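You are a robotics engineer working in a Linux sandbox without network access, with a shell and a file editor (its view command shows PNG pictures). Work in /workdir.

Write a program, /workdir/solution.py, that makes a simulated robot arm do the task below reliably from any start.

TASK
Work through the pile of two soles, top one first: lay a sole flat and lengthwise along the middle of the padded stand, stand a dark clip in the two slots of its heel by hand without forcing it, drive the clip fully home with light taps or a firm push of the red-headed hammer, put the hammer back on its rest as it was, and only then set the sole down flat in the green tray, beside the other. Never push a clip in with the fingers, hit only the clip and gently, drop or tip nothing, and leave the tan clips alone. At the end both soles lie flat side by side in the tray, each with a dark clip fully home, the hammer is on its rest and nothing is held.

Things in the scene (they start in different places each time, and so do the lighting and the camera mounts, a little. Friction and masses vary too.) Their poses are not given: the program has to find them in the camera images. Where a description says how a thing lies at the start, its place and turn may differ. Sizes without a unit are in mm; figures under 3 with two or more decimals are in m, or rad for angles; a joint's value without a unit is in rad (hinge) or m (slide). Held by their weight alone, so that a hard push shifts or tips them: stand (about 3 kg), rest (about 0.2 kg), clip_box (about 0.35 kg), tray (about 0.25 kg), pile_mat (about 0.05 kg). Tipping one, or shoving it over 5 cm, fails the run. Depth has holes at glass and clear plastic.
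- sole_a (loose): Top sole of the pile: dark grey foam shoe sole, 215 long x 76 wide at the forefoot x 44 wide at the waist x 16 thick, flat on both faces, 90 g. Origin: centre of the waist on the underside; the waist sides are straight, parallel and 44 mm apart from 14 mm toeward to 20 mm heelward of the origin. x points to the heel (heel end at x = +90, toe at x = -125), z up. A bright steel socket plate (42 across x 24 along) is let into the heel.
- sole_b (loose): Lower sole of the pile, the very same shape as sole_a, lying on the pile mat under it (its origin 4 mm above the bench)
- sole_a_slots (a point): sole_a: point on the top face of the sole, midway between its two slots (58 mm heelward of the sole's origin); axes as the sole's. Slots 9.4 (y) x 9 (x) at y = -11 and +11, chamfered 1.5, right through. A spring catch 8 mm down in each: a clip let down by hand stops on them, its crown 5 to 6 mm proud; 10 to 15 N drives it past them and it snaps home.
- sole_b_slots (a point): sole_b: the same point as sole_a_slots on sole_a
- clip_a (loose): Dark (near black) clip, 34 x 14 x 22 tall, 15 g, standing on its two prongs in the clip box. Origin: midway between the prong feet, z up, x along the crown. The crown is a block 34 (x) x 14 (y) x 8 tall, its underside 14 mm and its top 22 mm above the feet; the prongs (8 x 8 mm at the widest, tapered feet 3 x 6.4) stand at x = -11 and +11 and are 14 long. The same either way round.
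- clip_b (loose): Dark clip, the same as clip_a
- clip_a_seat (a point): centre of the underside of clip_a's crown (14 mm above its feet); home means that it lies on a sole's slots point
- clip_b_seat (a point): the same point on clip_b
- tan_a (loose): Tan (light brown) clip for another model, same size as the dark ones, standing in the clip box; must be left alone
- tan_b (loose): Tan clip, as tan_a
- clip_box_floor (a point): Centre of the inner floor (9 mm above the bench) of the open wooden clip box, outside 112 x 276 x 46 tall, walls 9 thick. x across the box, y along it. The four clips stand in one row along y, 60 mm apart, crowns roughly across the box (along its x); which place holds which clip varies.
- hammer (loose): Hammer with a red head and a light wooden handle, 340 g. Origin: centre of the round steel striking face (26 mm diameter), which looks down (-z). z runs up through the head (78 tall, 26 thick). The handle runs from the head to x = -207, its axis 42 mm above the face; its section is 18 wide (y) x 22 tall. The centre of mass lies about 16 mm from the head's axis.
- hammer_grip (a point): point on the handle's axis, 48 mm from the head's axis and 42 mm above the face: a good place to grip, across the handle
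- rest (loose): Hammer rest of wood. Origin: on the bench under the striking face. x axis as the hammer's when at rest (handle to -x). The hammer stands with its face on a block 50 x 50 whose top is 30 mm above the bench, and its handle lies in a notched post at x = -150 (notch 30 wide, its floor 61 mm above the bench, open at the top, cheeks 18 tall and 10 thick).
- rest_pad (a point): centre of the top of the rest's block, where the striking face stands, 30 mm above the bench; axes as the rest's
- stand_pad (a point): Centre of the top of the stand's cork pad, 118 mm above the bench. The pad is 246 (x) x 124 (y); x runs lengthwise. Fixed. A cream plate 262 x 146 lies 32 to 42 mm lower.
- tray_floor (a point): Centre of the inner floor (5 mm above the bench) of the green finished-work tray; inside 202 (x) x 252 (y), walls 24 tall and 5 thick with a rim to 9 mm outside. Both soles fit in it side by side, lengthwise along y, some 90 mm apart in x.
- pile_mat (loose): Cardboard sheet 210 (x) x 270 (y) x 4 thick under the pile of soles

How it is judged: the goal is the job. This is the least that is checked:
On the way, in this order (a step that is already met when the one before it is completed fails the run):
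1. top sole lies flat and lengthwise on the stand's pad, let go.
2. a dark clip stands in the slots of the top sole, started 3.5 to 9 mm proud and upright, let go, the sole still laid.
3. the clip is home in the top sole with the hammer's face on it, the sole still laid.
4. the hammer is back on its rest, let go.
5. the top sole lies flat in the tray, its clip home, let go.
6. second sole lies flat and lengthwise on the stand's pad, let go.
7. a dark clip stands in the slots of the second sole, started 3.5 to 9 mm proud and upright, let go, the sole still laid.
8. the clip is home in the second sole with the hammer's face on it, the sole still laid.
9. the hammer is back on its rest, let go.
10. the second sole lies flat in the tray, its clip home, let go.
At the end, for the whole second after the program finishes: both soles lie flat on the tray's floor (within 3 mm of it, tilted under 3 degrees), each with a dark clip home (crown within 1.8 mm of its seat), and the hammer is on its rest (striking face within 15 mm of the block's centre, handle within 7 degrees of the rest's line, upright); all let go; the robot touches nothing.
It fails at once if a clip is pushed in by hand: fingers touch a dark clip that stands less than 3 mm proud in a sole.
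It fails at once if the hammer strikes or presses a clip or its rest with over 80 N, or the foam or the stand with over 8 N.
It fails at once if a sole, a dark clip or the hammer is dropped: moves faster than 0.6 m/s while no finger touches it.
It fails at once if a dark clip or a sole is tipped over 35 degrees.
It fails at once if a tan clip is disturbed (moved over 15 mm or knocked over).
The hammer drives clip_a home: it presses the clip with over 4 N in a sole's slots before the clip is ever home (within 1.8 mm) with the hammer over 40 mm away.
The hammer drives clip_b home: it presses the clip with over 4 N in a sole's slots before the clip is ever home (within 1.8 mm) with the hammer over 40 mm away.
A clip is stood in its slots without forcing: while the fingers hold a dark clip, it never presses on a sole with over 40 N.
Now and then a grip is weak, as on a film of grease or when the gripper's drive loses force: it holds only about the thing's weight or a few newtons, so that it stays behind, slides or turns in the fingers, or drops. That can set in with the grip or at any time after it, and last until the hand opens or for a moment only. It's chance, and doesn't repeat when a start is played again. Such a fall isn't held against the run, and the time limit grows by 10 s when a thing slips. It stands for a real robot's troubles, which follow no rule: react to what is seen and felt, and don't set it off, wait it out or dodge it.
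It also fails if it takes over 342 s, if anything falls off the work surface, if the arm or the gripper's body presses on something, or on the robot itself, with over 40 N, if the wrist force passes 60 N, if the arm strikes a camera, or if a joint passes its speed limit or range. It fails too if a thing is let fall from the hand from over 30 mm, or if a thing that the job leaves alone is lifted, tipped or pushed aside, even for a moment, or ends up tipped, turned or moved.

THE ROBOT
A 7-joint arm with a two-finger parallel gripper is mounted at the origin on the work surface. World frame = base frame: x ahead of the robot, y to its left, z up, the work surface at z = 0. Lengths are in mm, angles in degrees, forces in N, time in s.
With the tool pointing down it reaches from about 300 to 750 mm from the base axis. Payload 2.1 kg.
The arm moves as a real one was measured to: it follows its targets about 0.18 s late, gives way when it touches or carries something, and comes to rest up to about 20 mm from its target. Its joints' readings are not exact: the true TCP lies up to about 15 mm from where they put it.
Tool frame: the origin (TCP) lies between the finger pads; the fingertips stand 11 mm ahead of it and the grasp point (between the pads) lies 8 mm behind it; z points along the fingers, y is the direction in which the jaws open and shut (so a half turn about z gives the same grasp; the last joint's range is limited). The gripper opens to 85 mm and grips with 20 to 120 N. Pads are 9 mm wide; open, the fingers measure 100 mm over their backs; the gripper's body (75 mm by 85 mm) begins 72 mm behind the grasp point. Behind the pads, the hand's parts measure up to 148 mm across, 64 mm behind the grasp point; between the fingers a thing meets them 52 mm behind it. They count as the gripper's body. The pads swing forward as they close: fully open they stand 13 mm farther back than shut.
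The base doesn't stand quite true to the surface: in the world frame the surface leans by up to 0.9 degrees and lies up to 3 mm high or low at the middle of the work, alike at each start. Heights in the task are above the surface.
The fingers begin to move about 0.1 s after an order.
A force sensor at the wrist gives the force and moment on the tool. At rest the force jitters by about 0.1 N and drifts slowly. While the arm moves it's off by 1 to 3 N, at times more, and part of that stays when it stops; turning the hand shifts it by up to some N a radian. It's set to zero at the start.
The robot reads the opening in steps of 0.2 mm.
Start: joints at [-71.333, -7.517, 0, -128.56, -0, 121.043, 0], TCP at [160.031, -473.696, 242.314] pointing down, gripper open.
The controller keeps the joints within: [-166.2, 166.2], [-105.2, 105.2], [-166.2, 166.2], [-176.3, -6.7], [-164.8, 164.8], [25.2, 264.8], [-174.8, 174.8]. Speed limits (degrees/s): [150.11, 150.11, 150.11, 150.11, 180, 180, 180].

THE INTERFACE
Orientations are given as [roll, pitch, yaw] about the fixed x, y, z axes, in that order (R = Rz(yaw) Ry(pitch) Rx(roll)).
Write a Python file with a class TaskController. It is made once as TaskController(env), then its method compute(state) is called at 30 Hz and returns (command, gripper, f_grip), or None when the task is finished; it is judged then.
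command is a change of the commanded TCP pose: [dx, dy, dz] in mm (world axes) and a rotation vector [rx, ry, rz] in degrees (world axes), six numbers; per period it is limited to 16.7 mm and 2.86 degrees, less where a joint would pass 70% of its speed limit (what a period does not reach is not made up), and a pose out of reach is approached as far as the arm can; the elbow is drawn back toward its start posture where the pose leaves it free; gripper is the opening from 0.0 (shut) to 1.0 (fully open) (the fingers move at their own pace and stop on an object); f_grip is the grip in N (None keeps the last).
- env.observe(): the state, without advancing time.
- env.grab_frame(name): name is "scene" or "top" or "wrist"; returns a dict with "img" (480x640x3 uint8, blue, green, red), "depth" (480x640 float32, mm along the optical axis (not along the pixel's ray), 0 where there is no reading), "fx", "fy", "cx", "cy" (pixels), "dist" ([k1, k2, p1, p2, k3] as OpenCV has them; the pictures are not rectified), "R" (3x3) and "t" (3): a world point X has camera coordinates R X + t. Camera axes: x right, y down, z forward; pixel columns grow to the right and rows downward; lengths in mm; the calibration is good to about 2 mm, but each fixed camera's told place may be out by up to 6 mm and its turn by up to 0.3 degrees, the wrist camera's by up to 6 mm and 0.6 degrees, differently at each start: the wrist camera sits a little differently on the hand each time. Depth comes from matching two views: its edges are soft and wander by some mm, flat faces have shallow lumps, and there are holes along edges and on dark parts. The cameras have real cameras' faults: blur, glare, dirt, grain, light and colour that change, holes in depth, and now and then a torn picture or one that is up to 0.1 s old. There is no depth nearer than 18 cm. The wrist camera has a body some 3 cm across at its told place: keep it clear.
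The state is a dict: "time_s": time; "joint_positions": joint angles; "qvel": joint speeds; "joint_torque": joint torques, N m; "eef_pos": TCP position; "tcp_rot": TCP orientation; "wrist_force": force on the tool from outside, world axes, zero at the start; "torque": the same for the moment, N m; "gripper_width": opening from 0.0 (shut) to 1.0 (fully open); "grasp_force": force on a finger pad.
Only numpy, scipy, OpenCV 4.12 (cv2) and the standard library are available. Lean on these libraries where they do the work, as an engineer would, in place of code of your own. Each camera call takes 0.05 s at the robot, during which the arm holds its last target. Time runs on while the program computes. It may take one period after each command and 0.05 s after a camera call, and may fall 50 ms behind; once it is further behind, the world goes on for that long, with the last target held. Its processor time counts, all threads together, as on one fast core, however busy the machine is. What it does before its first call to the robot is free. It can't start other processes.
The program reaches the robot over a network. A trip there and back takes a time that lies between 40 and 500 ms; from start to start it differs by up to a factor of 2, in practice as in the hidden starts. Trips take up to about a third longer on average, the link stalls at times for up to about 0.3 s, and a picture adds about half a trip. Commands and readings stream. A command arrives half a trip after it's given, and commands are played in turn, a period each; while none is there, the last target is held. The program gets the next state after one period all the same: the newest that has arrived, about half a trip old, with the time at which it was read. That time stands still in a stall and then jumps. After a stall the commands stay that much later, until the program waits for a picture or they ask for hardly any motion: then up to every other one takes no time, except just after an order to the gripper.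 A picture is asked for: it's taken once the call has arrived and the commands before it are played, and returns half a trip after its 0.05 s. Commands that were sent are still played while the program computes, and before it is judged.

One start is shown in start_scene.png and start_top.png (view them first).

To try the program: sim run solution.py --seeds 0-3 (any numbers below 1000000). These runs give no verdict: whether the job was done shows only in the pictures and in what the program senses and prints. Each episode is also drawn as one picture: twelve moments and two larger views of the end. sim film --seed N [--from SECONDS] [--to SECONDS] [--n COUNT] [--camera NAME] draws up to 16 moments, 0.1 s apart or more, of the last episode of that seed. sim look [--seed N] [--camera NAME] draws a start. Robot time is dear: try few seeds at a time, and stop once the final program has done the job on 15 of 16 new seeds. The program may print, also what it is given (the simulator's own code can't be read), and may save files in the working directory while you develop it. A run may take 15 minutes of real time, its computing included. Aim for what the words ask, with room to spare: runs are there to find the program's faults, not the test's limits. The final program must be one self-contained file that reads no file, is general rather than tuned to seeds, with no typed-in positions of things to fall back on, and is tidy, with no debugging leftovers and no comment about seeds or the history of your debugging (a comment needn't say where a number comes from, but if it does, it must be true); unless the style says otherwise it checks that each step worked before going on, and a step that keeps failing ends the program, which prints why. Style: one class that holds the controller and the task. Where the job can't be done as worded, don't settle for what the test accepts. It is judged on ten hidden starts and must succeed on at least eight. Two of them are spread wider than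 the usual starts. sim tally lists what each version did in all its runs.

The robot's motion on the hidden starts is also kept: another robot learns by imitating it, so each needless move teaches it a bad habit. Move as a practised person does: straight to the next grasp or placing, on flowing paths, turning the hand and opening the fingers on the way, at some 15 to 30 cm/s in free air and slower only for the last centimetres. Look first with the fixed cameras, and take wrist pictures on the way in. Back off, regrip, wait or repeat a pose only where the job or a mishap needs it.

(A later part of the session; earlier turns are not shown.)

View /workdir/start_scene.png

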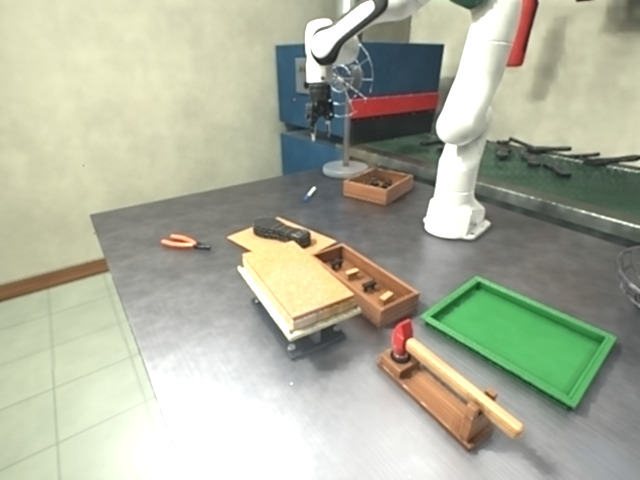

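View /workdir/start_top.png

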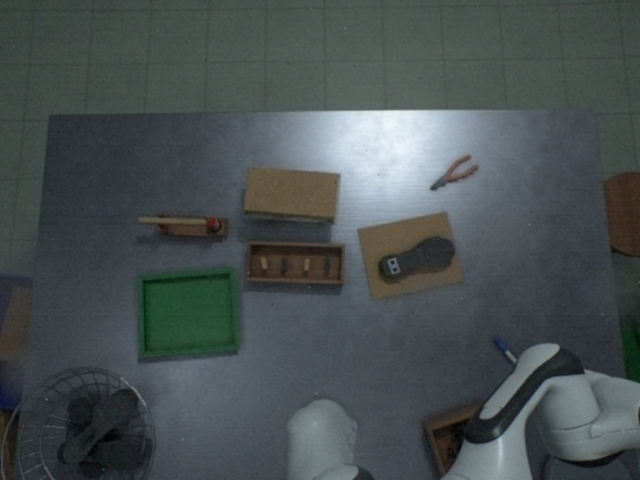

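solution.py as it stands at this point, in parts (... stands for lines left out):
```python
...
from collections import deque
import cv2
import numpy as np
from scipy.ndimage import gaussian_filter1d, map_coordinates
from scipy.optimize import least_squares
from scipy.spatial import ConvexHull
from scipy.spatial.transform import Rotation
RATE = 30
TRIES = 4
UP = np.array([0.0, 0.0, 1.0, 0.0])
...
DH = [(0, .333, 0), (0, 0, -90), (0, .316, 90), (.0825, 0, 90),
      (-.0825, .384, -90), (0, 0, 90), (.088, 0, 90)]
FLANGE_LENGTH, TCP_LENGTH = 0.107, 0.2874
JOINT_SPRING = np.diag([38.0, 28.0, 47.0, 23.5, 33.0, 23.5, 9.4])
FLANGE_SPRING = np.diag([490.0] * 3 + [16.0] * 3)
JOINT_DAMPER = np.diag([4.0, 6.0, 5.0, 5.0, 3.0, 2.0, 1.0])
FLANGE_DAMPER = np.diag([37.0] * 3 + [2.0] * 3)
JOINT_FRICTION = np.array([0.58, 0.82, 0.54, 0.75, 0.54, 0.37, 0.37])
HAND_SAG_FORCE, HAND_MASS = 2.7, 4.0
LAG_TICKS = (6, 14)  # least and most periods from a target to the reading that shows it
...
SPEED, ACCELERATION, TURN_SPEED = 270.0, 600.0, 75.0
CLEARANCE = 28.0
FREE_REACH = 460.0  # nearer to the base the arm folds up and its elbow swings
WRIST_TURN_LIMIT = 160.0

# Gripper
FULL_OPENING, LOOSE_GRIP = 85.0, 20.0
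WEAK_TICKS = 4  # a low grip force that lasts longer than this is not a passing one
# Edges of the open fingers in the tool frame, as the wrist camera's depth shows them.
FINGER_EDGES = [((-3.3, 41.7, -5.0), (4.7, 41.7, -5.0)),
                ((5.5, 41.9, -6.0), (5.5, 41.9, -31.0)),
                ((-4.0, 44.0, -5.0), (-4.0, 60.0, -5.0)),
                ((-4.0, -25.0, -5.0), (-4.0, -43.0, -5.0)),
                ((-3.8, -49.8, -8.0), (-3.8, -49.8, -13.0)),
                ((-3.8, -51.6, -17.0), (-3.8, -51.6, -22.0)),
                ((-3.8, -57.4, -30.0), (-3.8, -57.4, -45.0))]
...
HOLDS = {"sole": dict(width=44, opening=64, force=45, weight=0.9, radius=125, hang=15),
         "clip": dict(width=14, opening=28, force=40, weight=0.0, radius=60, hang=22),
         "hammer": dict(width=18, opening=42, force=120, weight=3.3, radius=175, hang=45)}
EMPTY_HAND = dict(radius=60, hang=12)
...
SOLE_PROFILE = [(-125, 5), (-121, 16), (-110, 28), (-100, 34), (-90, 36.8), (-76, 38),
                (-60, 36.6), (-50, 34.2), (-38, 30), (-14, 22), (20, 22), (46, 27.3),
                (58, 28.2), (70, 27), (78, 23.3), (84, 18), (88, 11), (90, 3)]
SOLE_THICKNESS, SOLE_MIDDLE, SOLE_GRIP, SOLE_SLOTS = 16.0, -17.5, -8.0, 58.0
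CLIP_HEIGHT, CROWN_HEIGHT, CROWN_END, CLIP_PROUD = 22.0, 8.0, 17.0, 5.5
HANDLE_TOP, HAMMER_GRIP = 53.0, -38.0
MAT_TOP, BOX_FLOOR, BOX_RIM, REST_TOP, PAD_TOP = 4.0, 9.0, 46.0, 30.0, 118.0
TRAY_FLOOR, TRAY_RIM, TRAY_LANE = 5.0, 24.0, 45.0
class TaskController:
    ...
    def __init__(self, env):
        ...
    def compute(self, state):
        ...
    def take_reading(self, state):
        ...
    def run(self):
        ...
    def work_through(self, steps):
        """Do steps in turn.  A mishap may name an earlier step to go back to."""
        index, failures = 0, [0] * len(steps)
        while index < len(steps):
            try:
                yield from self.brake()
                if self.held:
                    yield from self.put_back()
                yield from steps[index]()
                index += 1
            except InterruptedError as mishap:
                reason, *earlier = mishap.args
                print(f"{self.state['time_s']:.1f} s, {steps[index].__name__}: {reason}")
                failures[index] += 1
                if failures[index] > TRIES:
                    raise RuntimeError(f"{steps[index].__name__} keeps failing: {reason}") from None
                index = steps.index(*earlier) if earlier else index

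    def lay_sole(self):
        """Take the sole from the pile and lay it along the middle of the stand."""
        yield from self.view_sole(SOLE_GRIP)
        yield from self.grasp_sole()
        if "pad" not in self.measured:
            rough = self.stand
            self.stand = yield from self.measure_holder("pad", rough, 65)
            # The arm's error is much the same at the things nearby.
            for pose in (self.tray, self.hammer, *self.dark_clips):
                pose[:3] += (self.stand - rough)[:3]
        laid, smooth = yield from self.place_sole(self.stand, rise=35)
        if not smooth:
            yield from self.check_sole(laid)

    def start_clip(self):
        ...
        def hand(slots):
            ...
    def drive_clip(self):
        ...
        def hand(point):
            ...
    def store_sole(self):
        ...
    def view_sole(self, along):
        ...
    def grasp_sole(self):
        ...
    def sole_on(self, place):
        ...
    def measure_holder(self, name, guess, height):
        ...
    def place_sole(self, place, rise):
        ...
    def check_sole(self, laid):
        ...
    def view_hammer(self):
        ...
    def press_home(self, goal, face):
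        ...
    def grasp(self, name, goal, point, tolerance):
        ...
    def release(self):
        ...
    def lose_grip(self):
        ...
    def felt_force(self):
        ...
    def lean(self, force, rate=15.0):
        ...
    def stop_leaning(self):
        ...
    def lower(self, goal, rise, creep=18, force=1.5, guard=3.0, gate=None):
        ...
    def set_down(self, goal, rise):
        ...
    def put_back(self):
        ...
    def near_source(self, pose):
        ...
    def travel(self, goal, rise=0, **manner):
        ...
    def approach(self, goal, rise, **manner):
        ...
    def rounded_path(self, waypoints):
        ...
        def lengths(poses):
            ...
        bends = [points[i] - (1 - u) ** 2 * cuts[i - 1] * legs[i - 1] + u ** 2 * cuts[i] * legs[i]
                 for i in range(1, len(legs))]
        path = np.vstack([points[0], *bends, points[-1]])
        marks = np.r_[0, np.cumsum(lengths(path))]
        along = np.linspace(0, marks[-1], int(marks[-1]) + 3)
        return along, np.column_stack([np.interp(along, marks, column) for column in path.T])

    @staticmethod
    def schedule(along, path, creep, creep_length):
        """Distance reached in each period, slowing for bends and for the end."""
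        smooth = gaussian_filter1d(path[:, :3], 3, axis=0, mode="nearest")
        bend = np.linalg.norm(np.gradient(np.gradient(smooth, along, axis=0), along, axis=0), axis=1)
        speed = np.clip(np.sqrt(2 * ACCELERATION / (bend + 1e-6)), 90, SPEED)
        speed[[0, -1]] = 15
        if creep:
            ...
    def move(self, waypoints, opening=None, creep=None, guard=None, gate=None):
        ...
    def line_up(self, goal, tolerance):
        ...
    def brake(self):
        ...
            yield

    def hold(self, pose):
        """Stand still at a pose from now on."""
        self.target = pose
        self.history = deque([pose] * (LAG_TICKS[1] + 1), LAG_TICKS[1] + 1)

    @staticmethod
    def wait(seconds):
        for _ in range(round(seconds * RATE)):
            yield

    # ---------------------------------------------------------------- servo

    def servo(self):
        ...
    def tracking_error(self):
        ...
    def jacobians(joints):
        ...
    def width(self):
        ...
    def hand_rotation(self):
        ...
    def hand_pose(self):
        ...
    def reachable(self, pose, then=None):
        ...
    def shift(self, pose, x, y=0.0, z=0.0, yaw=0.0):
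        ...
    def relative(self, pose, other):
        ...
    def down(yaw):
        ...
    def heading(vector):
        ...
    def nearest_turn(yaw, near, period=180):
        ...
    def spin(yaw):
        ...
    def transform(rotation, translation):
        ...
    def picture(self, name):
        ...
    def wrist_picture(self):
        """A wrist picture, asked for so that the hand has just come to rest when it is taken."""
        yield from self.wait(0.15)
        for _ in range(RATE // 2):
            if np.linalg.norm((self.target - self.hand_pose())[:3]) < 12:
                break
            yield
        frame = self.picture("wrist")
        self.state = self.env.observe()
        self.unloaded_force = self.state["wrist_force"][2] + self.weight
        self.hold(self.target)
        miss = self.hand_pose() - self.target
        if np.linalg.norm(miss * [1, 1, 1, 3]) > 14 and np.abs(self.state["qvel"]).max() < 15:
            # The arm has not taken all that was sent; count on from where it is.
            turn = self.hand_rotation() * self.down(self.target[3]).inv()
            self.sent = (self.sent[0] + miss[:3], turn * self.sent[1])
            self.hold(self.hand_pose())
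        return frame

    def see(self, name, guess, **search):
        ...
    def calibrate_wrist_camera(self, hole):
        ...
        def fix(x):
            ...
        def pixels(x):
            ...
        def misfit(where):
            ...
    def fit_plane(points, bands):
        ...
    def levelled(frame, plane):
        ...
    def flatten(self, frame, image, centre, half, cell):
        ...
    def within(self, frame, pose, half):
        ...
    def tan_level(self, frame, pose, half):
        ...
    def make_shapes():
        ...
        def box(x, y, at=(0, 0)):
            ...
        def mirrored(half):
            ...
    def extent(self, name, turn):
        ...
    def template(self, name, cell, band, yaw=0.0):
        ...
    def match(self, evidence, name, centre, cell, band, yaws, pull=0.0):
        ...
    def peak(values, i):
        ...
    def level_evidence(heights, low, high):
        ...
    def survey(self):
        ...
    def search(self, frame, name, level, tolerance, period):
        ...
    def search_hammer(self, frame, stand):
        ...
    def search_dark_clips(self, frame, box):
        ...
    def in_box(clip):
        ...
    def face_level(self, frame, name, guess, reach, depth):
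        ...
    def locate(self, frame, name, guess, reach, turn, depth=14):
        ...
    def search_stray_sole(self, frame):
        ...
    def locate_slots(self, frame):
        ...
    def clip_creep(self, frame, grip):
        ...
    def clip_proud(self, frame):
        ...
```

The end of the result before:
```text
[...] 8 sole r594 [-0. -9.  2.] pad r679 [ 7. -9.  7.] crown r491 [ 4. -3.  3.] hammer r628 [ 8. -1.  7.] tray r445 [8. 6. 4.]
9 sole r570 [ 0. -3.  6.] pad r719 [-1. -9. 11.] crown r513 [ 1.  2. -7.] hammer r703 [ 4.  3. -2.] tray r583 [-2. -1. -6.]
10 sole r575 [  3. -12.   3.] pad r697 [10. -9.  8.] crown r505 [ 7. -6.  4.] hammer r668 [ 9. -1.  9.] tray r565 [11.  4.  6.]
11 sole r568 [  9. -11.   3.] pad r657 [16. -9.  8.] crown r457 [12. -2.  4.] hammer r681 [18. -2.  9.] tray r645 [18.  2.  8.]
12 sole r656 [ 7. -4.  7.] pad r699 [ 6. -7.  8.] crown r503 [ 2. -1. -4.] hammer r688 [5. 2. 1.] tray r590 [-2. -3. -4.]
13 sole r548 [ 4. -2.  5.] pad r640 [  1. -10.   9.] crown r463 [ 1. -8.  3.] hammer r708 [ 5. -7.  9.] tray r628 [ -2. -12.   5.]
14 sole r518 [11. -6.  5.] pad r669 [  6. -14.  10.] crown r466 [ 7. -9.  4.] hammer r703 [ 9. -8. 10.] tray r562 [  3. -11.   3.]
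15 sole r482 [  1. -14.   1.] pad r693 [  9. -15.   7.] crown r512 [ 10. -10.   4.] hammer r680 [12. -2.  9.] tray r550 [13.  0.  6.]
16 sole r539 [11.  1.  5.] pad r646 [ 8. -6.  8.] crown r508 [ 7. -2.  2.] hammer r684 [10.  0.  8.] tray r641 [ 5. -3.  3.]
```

```bash
cd /workdir/dev && python3 show.py 12 74 92; cd ..; sim film --seed 12 --from 76 --to 83 --n 16
```

```text
  74.6 locate hammer -> [645.66 239.23  91.61 -98.75] rel [-0.17  0.96 -0.11 -1.04] 0.27
  76.0 line_up 0.00 [ 0.36 -1.56] [ 0.36 -1.56]
  76.7 grasp 13.86 117.79 err [ 0.83  0.35  0.92 -0.2 ]
  76.9 WEAK 27.90 16.94
  77.8 == drive_clip
  79.5 locate hammer -> [647.62 239.72  91.95 -96.17] rel [-0.78  1.86  0.34  2.58] 0.26
  80.8 line_up 0.00 [ 0.69 -0.04] [ 0.69 -0.04]
  81.5 grasp 13.86 117.81 err [ 0.29  0.31  1.23 -0.23]
  83.6 locate crown -> [696.29  63.34 156.56   1.29] rel [-1.22  1.03 -0.7   0.12] 0.94
  89.4 set_down err [ 0.91 -0.38  0.27  0.38] F [-0.04 -0.26 -0.38] -0.69
  89.8 == store_sole
picture: /workdir/pics/part_0_12.png
```

View /workdir/pics/part_0_12.png

View /workdir/m.png

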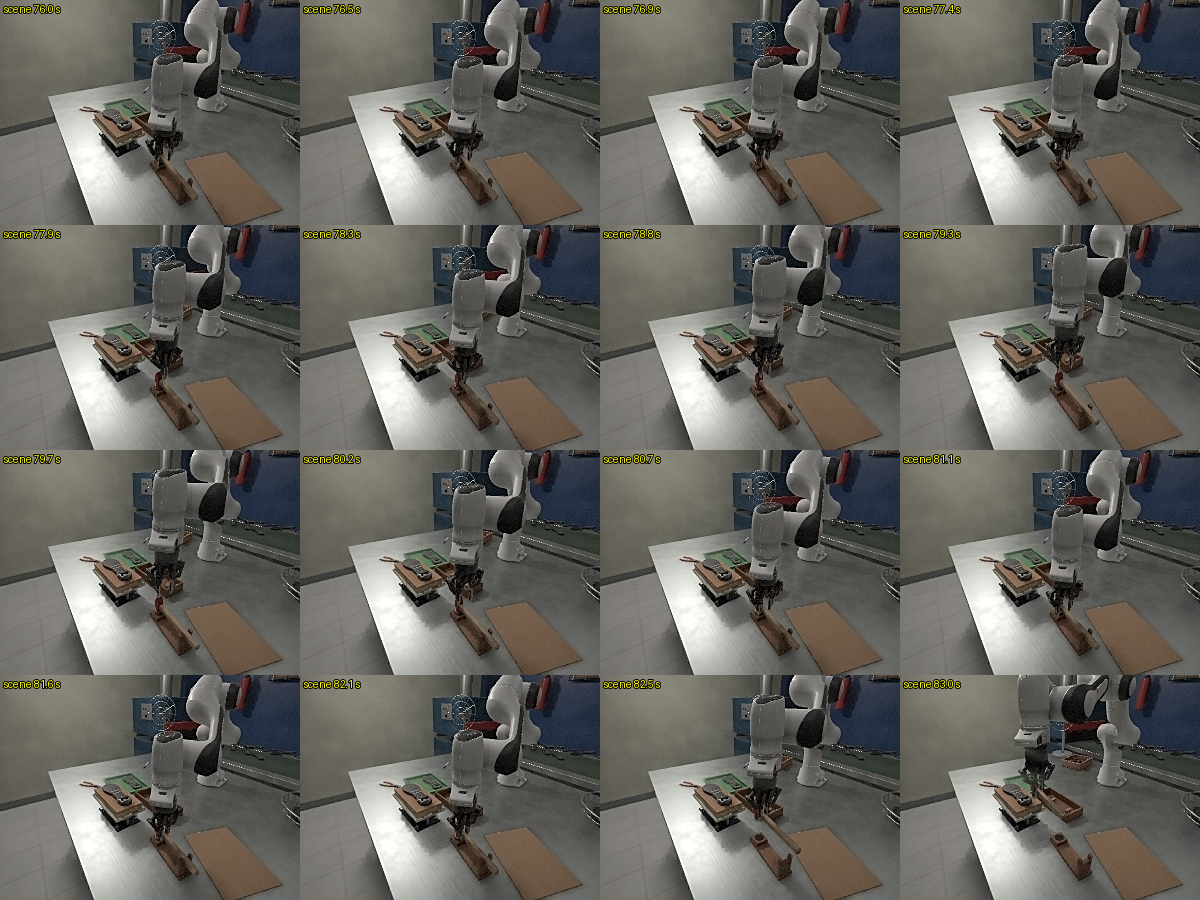

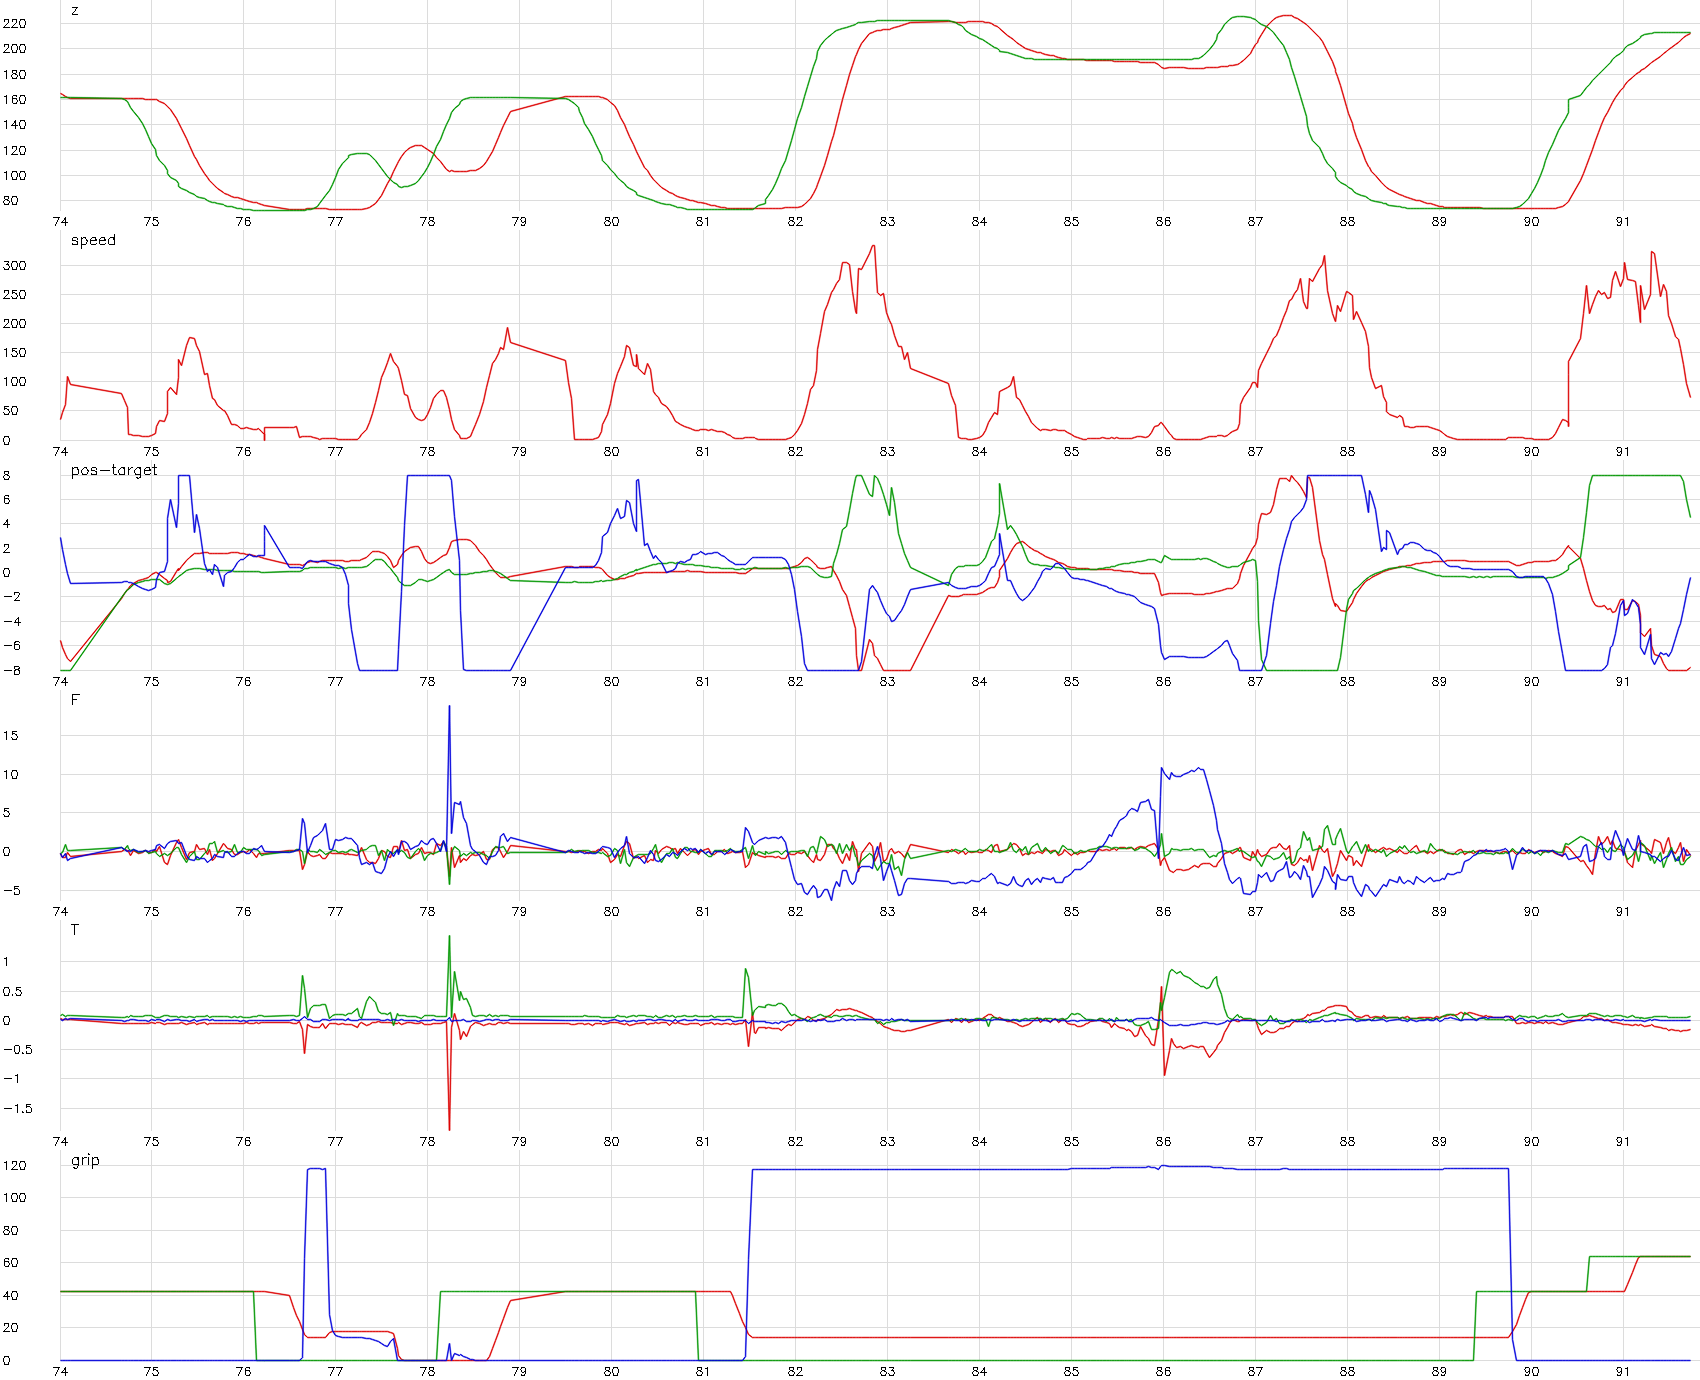

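```bash
cd /workdir && python3 - <<'P'
s=open('solution.py').read()
def rep(a,b):
    global s
    assert s.count(a)==1,a
    s=s.replace(a,b)
rep('''            # The arm's error is much the same at the things nearby.
            for pose in (self.tray, self.hammer, *self.dark_clips):
                pose[:3] += (self.stand - rough)[:3]
''','''            # The arm's error is much the same at the things nearby, though less in height.
            for pose in (self.tray, self.hammer, *self.dark_clips):
                pose += (self.stand - rough) * [1, 1, 0.5, 0]
''')
rep('''                if self.held:
                    yield from self.put_back()
''','''                if self.held:
                    yield from self.catch_up(5, 1.0)
                    yield from self.put_back()
''')
rep('''        yield from self.wait(0.15)
        for _ in range(RATE // 2):
            if np.linalg.norm((self.target - self.hand_pose())[:3]) < 12:
                break
            yield
''','''        yield from self.catch_up(12, 0.5)
''')
rep('''    @staticmethod
    def wait(seconds):''','''    def catch_up(self, tolerance, patience):
        """Let the late readings show the hand near its target."""
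        yield from self.wait(0.15)
        for _ in range(round(patience * RATE)):
            if np.linalg.norm((self.target - self.hand_pose())[:3]) < tolerance:
                break
            yield

    @staticmethod
    def wait(seconds):''')
rep("WEAK_TICKS = 4  # a low grip force that lasts longer than this is not a passing one","WEAK_TICKS = 4  # periods of low pad force after which a grip counts as weak")
rep("TRIES = 4","TRIES = 5")
open('solution.py','w').write(s)
P
cd dev && cat > drop.py <<'P'

_H=TaskController
class TaskController(_H):
    _n=0;_done=()
    def compute(s,st):
        r=super().compute(st)
        if r is None: return r
        key=(s._tag,s.soles_done)
        if s.held=='sole' and key in DROPS and key not in s._done and np.linalg.norm((s.target-s.source)[:2])>DROPS[key]:
            s._done+=(key,);s._n=7;s._say('FORCED DROP')
        if s._n>0:
            s._n-=1;return r[0],.66,r[2]
        return r
DROPS={('lay_sole',0):70,('store_sole',0):290,('lay_sole',1):300}
P
cd .. && cat solution.py dev/harness.py dev/drop.py > dev/recdrop.py && sim run dev/recdrop.py --seeds 17 | tee dev/out.txt; f=$(ls -t data/r*.pkl | head -1); mv $f data/s1017.pkl; cd dev; python3 show.py 1017
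```

```text
seed 17: ran (106.82 s, 3.6 s of it while the program computed)
  peaks (forces smoothed over 0.04 s; joint_speed as a share of its limit): {'wrist_N': 10.92, 'joint_speed': 0.46}
  printed:
       5.9 WEAK 7.54 43.55 lay_sole
    6.2 s, lay_sole: the sole slipped out of the fingers
      45.6 WEAK 0.00 44.43 store_sole
    45.9 s, store_sole: the sole slipped out of the fingers
      66.1 WEAK 22.16 42.45 lay_sole
    66.5 s, lay_sole: the sole slipped out of the fingers
    Both soles are in the tray with their clips home.
    saved 23256.91
seed 17 drawn, picture: /workdir/pics/film_46_17.png
1 run
   0.0 == lay_sole
   3.0 locate sole -> [ 454.53 -354.43   37.93   90.86] rel [-16.24  -5.54   1.93  -1.64] 0.49
   4.4 line_up 0.00 [-0.   -0.75] [-0.   -0.75]
   4.9 grasp 41.35 43.87 err [-0.8  -0.34  1.59  0.27]
   5.6 FORCED DROP
   5.9 WEAK 7.54 43.55
   6.5 == lay_sole
   7.9 stray [ 471.15 -259.85   54.62   90.32]
  10.8 line_up 0.00 [0.04 1.88] [0.04 1.88]
  11.4 grasp 41.35 44.03 err [ 1.01 -0.09  0.94 -0.24]
  13.4 locate pad -> [676.32 -89.8  125.2   83.68] rel [-16.07 -14.81   7.2   -0.96] 0.26
  15.7 set_down err [ 0.65 -0.59  4.49  0.3 ] F [0.39 0.54 1.7 ] -0.12
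  17.0 set_down err [ 1.04 -0.65  3.52  0.01] F [0.48 0.67 1.73] -0.12
  18.6 locate sole -> [679.03 -72.34 141.41  83.77] rel [ 0.15 -0.77  0.21  0.1 ] 0.55
  18.6 == start_clip
  20.7 locate crown -> [ 492.98 -127.98   34.35  165.92] rel [ 3.14 -3.86 -0.25 -0.64] 0.84
  21.9 line_up 0.00 [ 1.38 -0.84] [ 1.38 -0.84]
  22.4 grasp 11.22 39.90 err [ 1.11 -0.88 -0.18  0.27]
  24.6 locate sole -> [678.81 -69.41 141.9   84.52] rel [2.89 0.54 0.49 0.74] 0.38
  24.6 creep -0.50
  24.6 plate [-0.98 -0.91  0.    0.  ] 0.36
  25.6 line_up 0.00 [-0.31  0.6 ] [-0.31  0.6 ]
  27.2 set_down err [-0.59 -0.21 -0.11 -0.1 ] F [-0.24  0.09  2.09] 0.50
  27.5 == drive_clip
  30.0 locate hammer -> [621.06 133.79  90.02 -85.71] rel [-8.34  2.01  3.42 -0.67] 0.24
  31.4 line_up 0.00 [-1.59 -0.64] [-1.59 -0.64]
  32.0 grasp 14.08 109.76 err [ 0.32  0.08  1.41 -0.17]
  33.9 locate crown -> [682.64 -12.33 156.34  -5.48] rel [-1.98  0.42  1.05  0.11] 0.85
  39.4 set_down err [ 0.02 -1.08  0.27  0.19] F [ 0.11 -0.33  0.1 ] -0.35
  39.7 == store_sole
  41.8 locate sole -> [679.11 -69.58 142.23  83.94] rel [-0.15 -0.32  0.33 -0.57] 0.53
  41.8 proud -0.12
  43.2 line_up 0.00 [ 0.59 -0.56] [ 0.59 -0.56]
  43.8 grasp 40.91 47.93 err [ 0.66  0.24  2.88 -0.07]
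  45.3 FORCED DROP
  45.6 WEAK 0.00 44.43
  46.1 == store_sole
  47.9 stray [484.25 198.79  46.08  81.97]
  50.6 line_up 0.34 [-2.64  3.66] [-1.54  1.71]
  51.2 grasp 41.35 45.37 err [2.57 0.78 1.61 0.17]
  53.0 locate tray -> [346.32 358.86  28.52  87.43] rel [13.91 -3.82  0.92 -1.41] 0.23
  54.5 guard stop [ 0.    0.   11.58  0.  ]
  55.0 set_down err [ 0.61  0.18 10.61  0.01] F [-0.32 -0.87  1.79] -0.02
  56.5 set_down err [ 0.55 -0.23  5.44 -0.27] F [0.58 0.16 2.1 ] -0.02
  58.5 locate sole -> [303.85 382.04  25.03  85.57] rel [ 3.75 -1.54 -0.49 -1.86] 0.57
  58.5 == lay_sole
  62.2 locate sole -> [ 461.07 -361.57   22.55   89.3 ] rel [-23.66 -11.76   2.55  -3.2 ] 0.58
  63.5 line_up 0.00 [0.81 1.09] [0.81 1.09]
  64.1 grasp 41.35 44.44 err [-0.65  1.02  0.78  0.18]
  65.8 FORCED DROP
  66.1 WEAK 22.16 42.45
  66.5 == lay_sole
  67.9 stray [634.77 -91.12 140.62  79.21]
  70.1 line_up 0.00 [-1.31 -0.65] [-1.31 -0.65]
  70.7 grasp 41.35 43.91 err [ 0.39 -0.9   1.07  0.36]
  72.8 set_down err [ 0.37  1.31  0.62 -0.36] F [-0.16 -0.01  1.29] 0.14
  73.1 == start_clip
  75.2 locate crown -> [496.45  -8.73  34.94 179.66] rel [ 0.65 -7.04  0.34 -3.  ] 0.82
  76.6 line_up 0.16 [-0.04 -1.63] [-0.   -1.42]
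  77.2 grasp 11.22 39.83 err [-0.27 -0.12  0.86  0.06]
  79.2 locate sole -> [678.11 -69.72 142.03  83.44] rel [ 2.65  0.43  0.83 -0.24] 0.38
  79.2 creep 0.00
  79.2 plate [-0.94 -0.91  0.    0.  ] 0.35
  80.2 line_up 0.00 [-0.31 -0.44] [-0.31 -0.44]
  81.7 set_down err [-0.72  0.09 -0.28  0.11] F [-0.83 -0.    2.45] 0.22
  82.1 == drive_clip
  84.5 locate hammer -> [620.94 132.57  90.09 -84.82] rel [ 1.2  -0.21  0.07  0.89] 0.28
  86.0 line_up 0.00 [-0.69 -0.74] [-0.69 -0.74]
  86.8 grasp 14.08 117.69 err [ 0.27  0.16  0.08 -0.17]
  89.0 locate crown -> [683.19 -12.36 156.14  -6.34] rel [-1.69  0.5   0.9   0.12] 0.90
  94.7 set_down err [ 0.12 -1.02  0.31  0.18] F [ 0.09 -0.37 -0.48] -0.09
  95.1 == store_sole
  97.3 locate sole -> [678.36 -69.85 142.23  82.94] rel [-0.1  -0.27  0.2  -0.49] 0.53
  97.3 proud -0.20
  98.8 line_up 0.00 [ 0.64 -0.62] [ 0.64 -0.62]
  99.4 grasp 40.91 47.96 err [ 0.73  0.27  2.7  -0.05]
 103.4 set_down err [ 0.25 -1.48  0.81  0.21] F [-0.17 -0.34  1.94] -0.38
 104.8 locate sole -> [393.78 374.6   26.48  87.04] rel [ 0.36 -1.71  0.96 -0.39] 0.57
 104.8 calib [-0.24 -3.45 -3.76]
```

View /workdir/pics/film_46_17.png

View /workdir/m2.png

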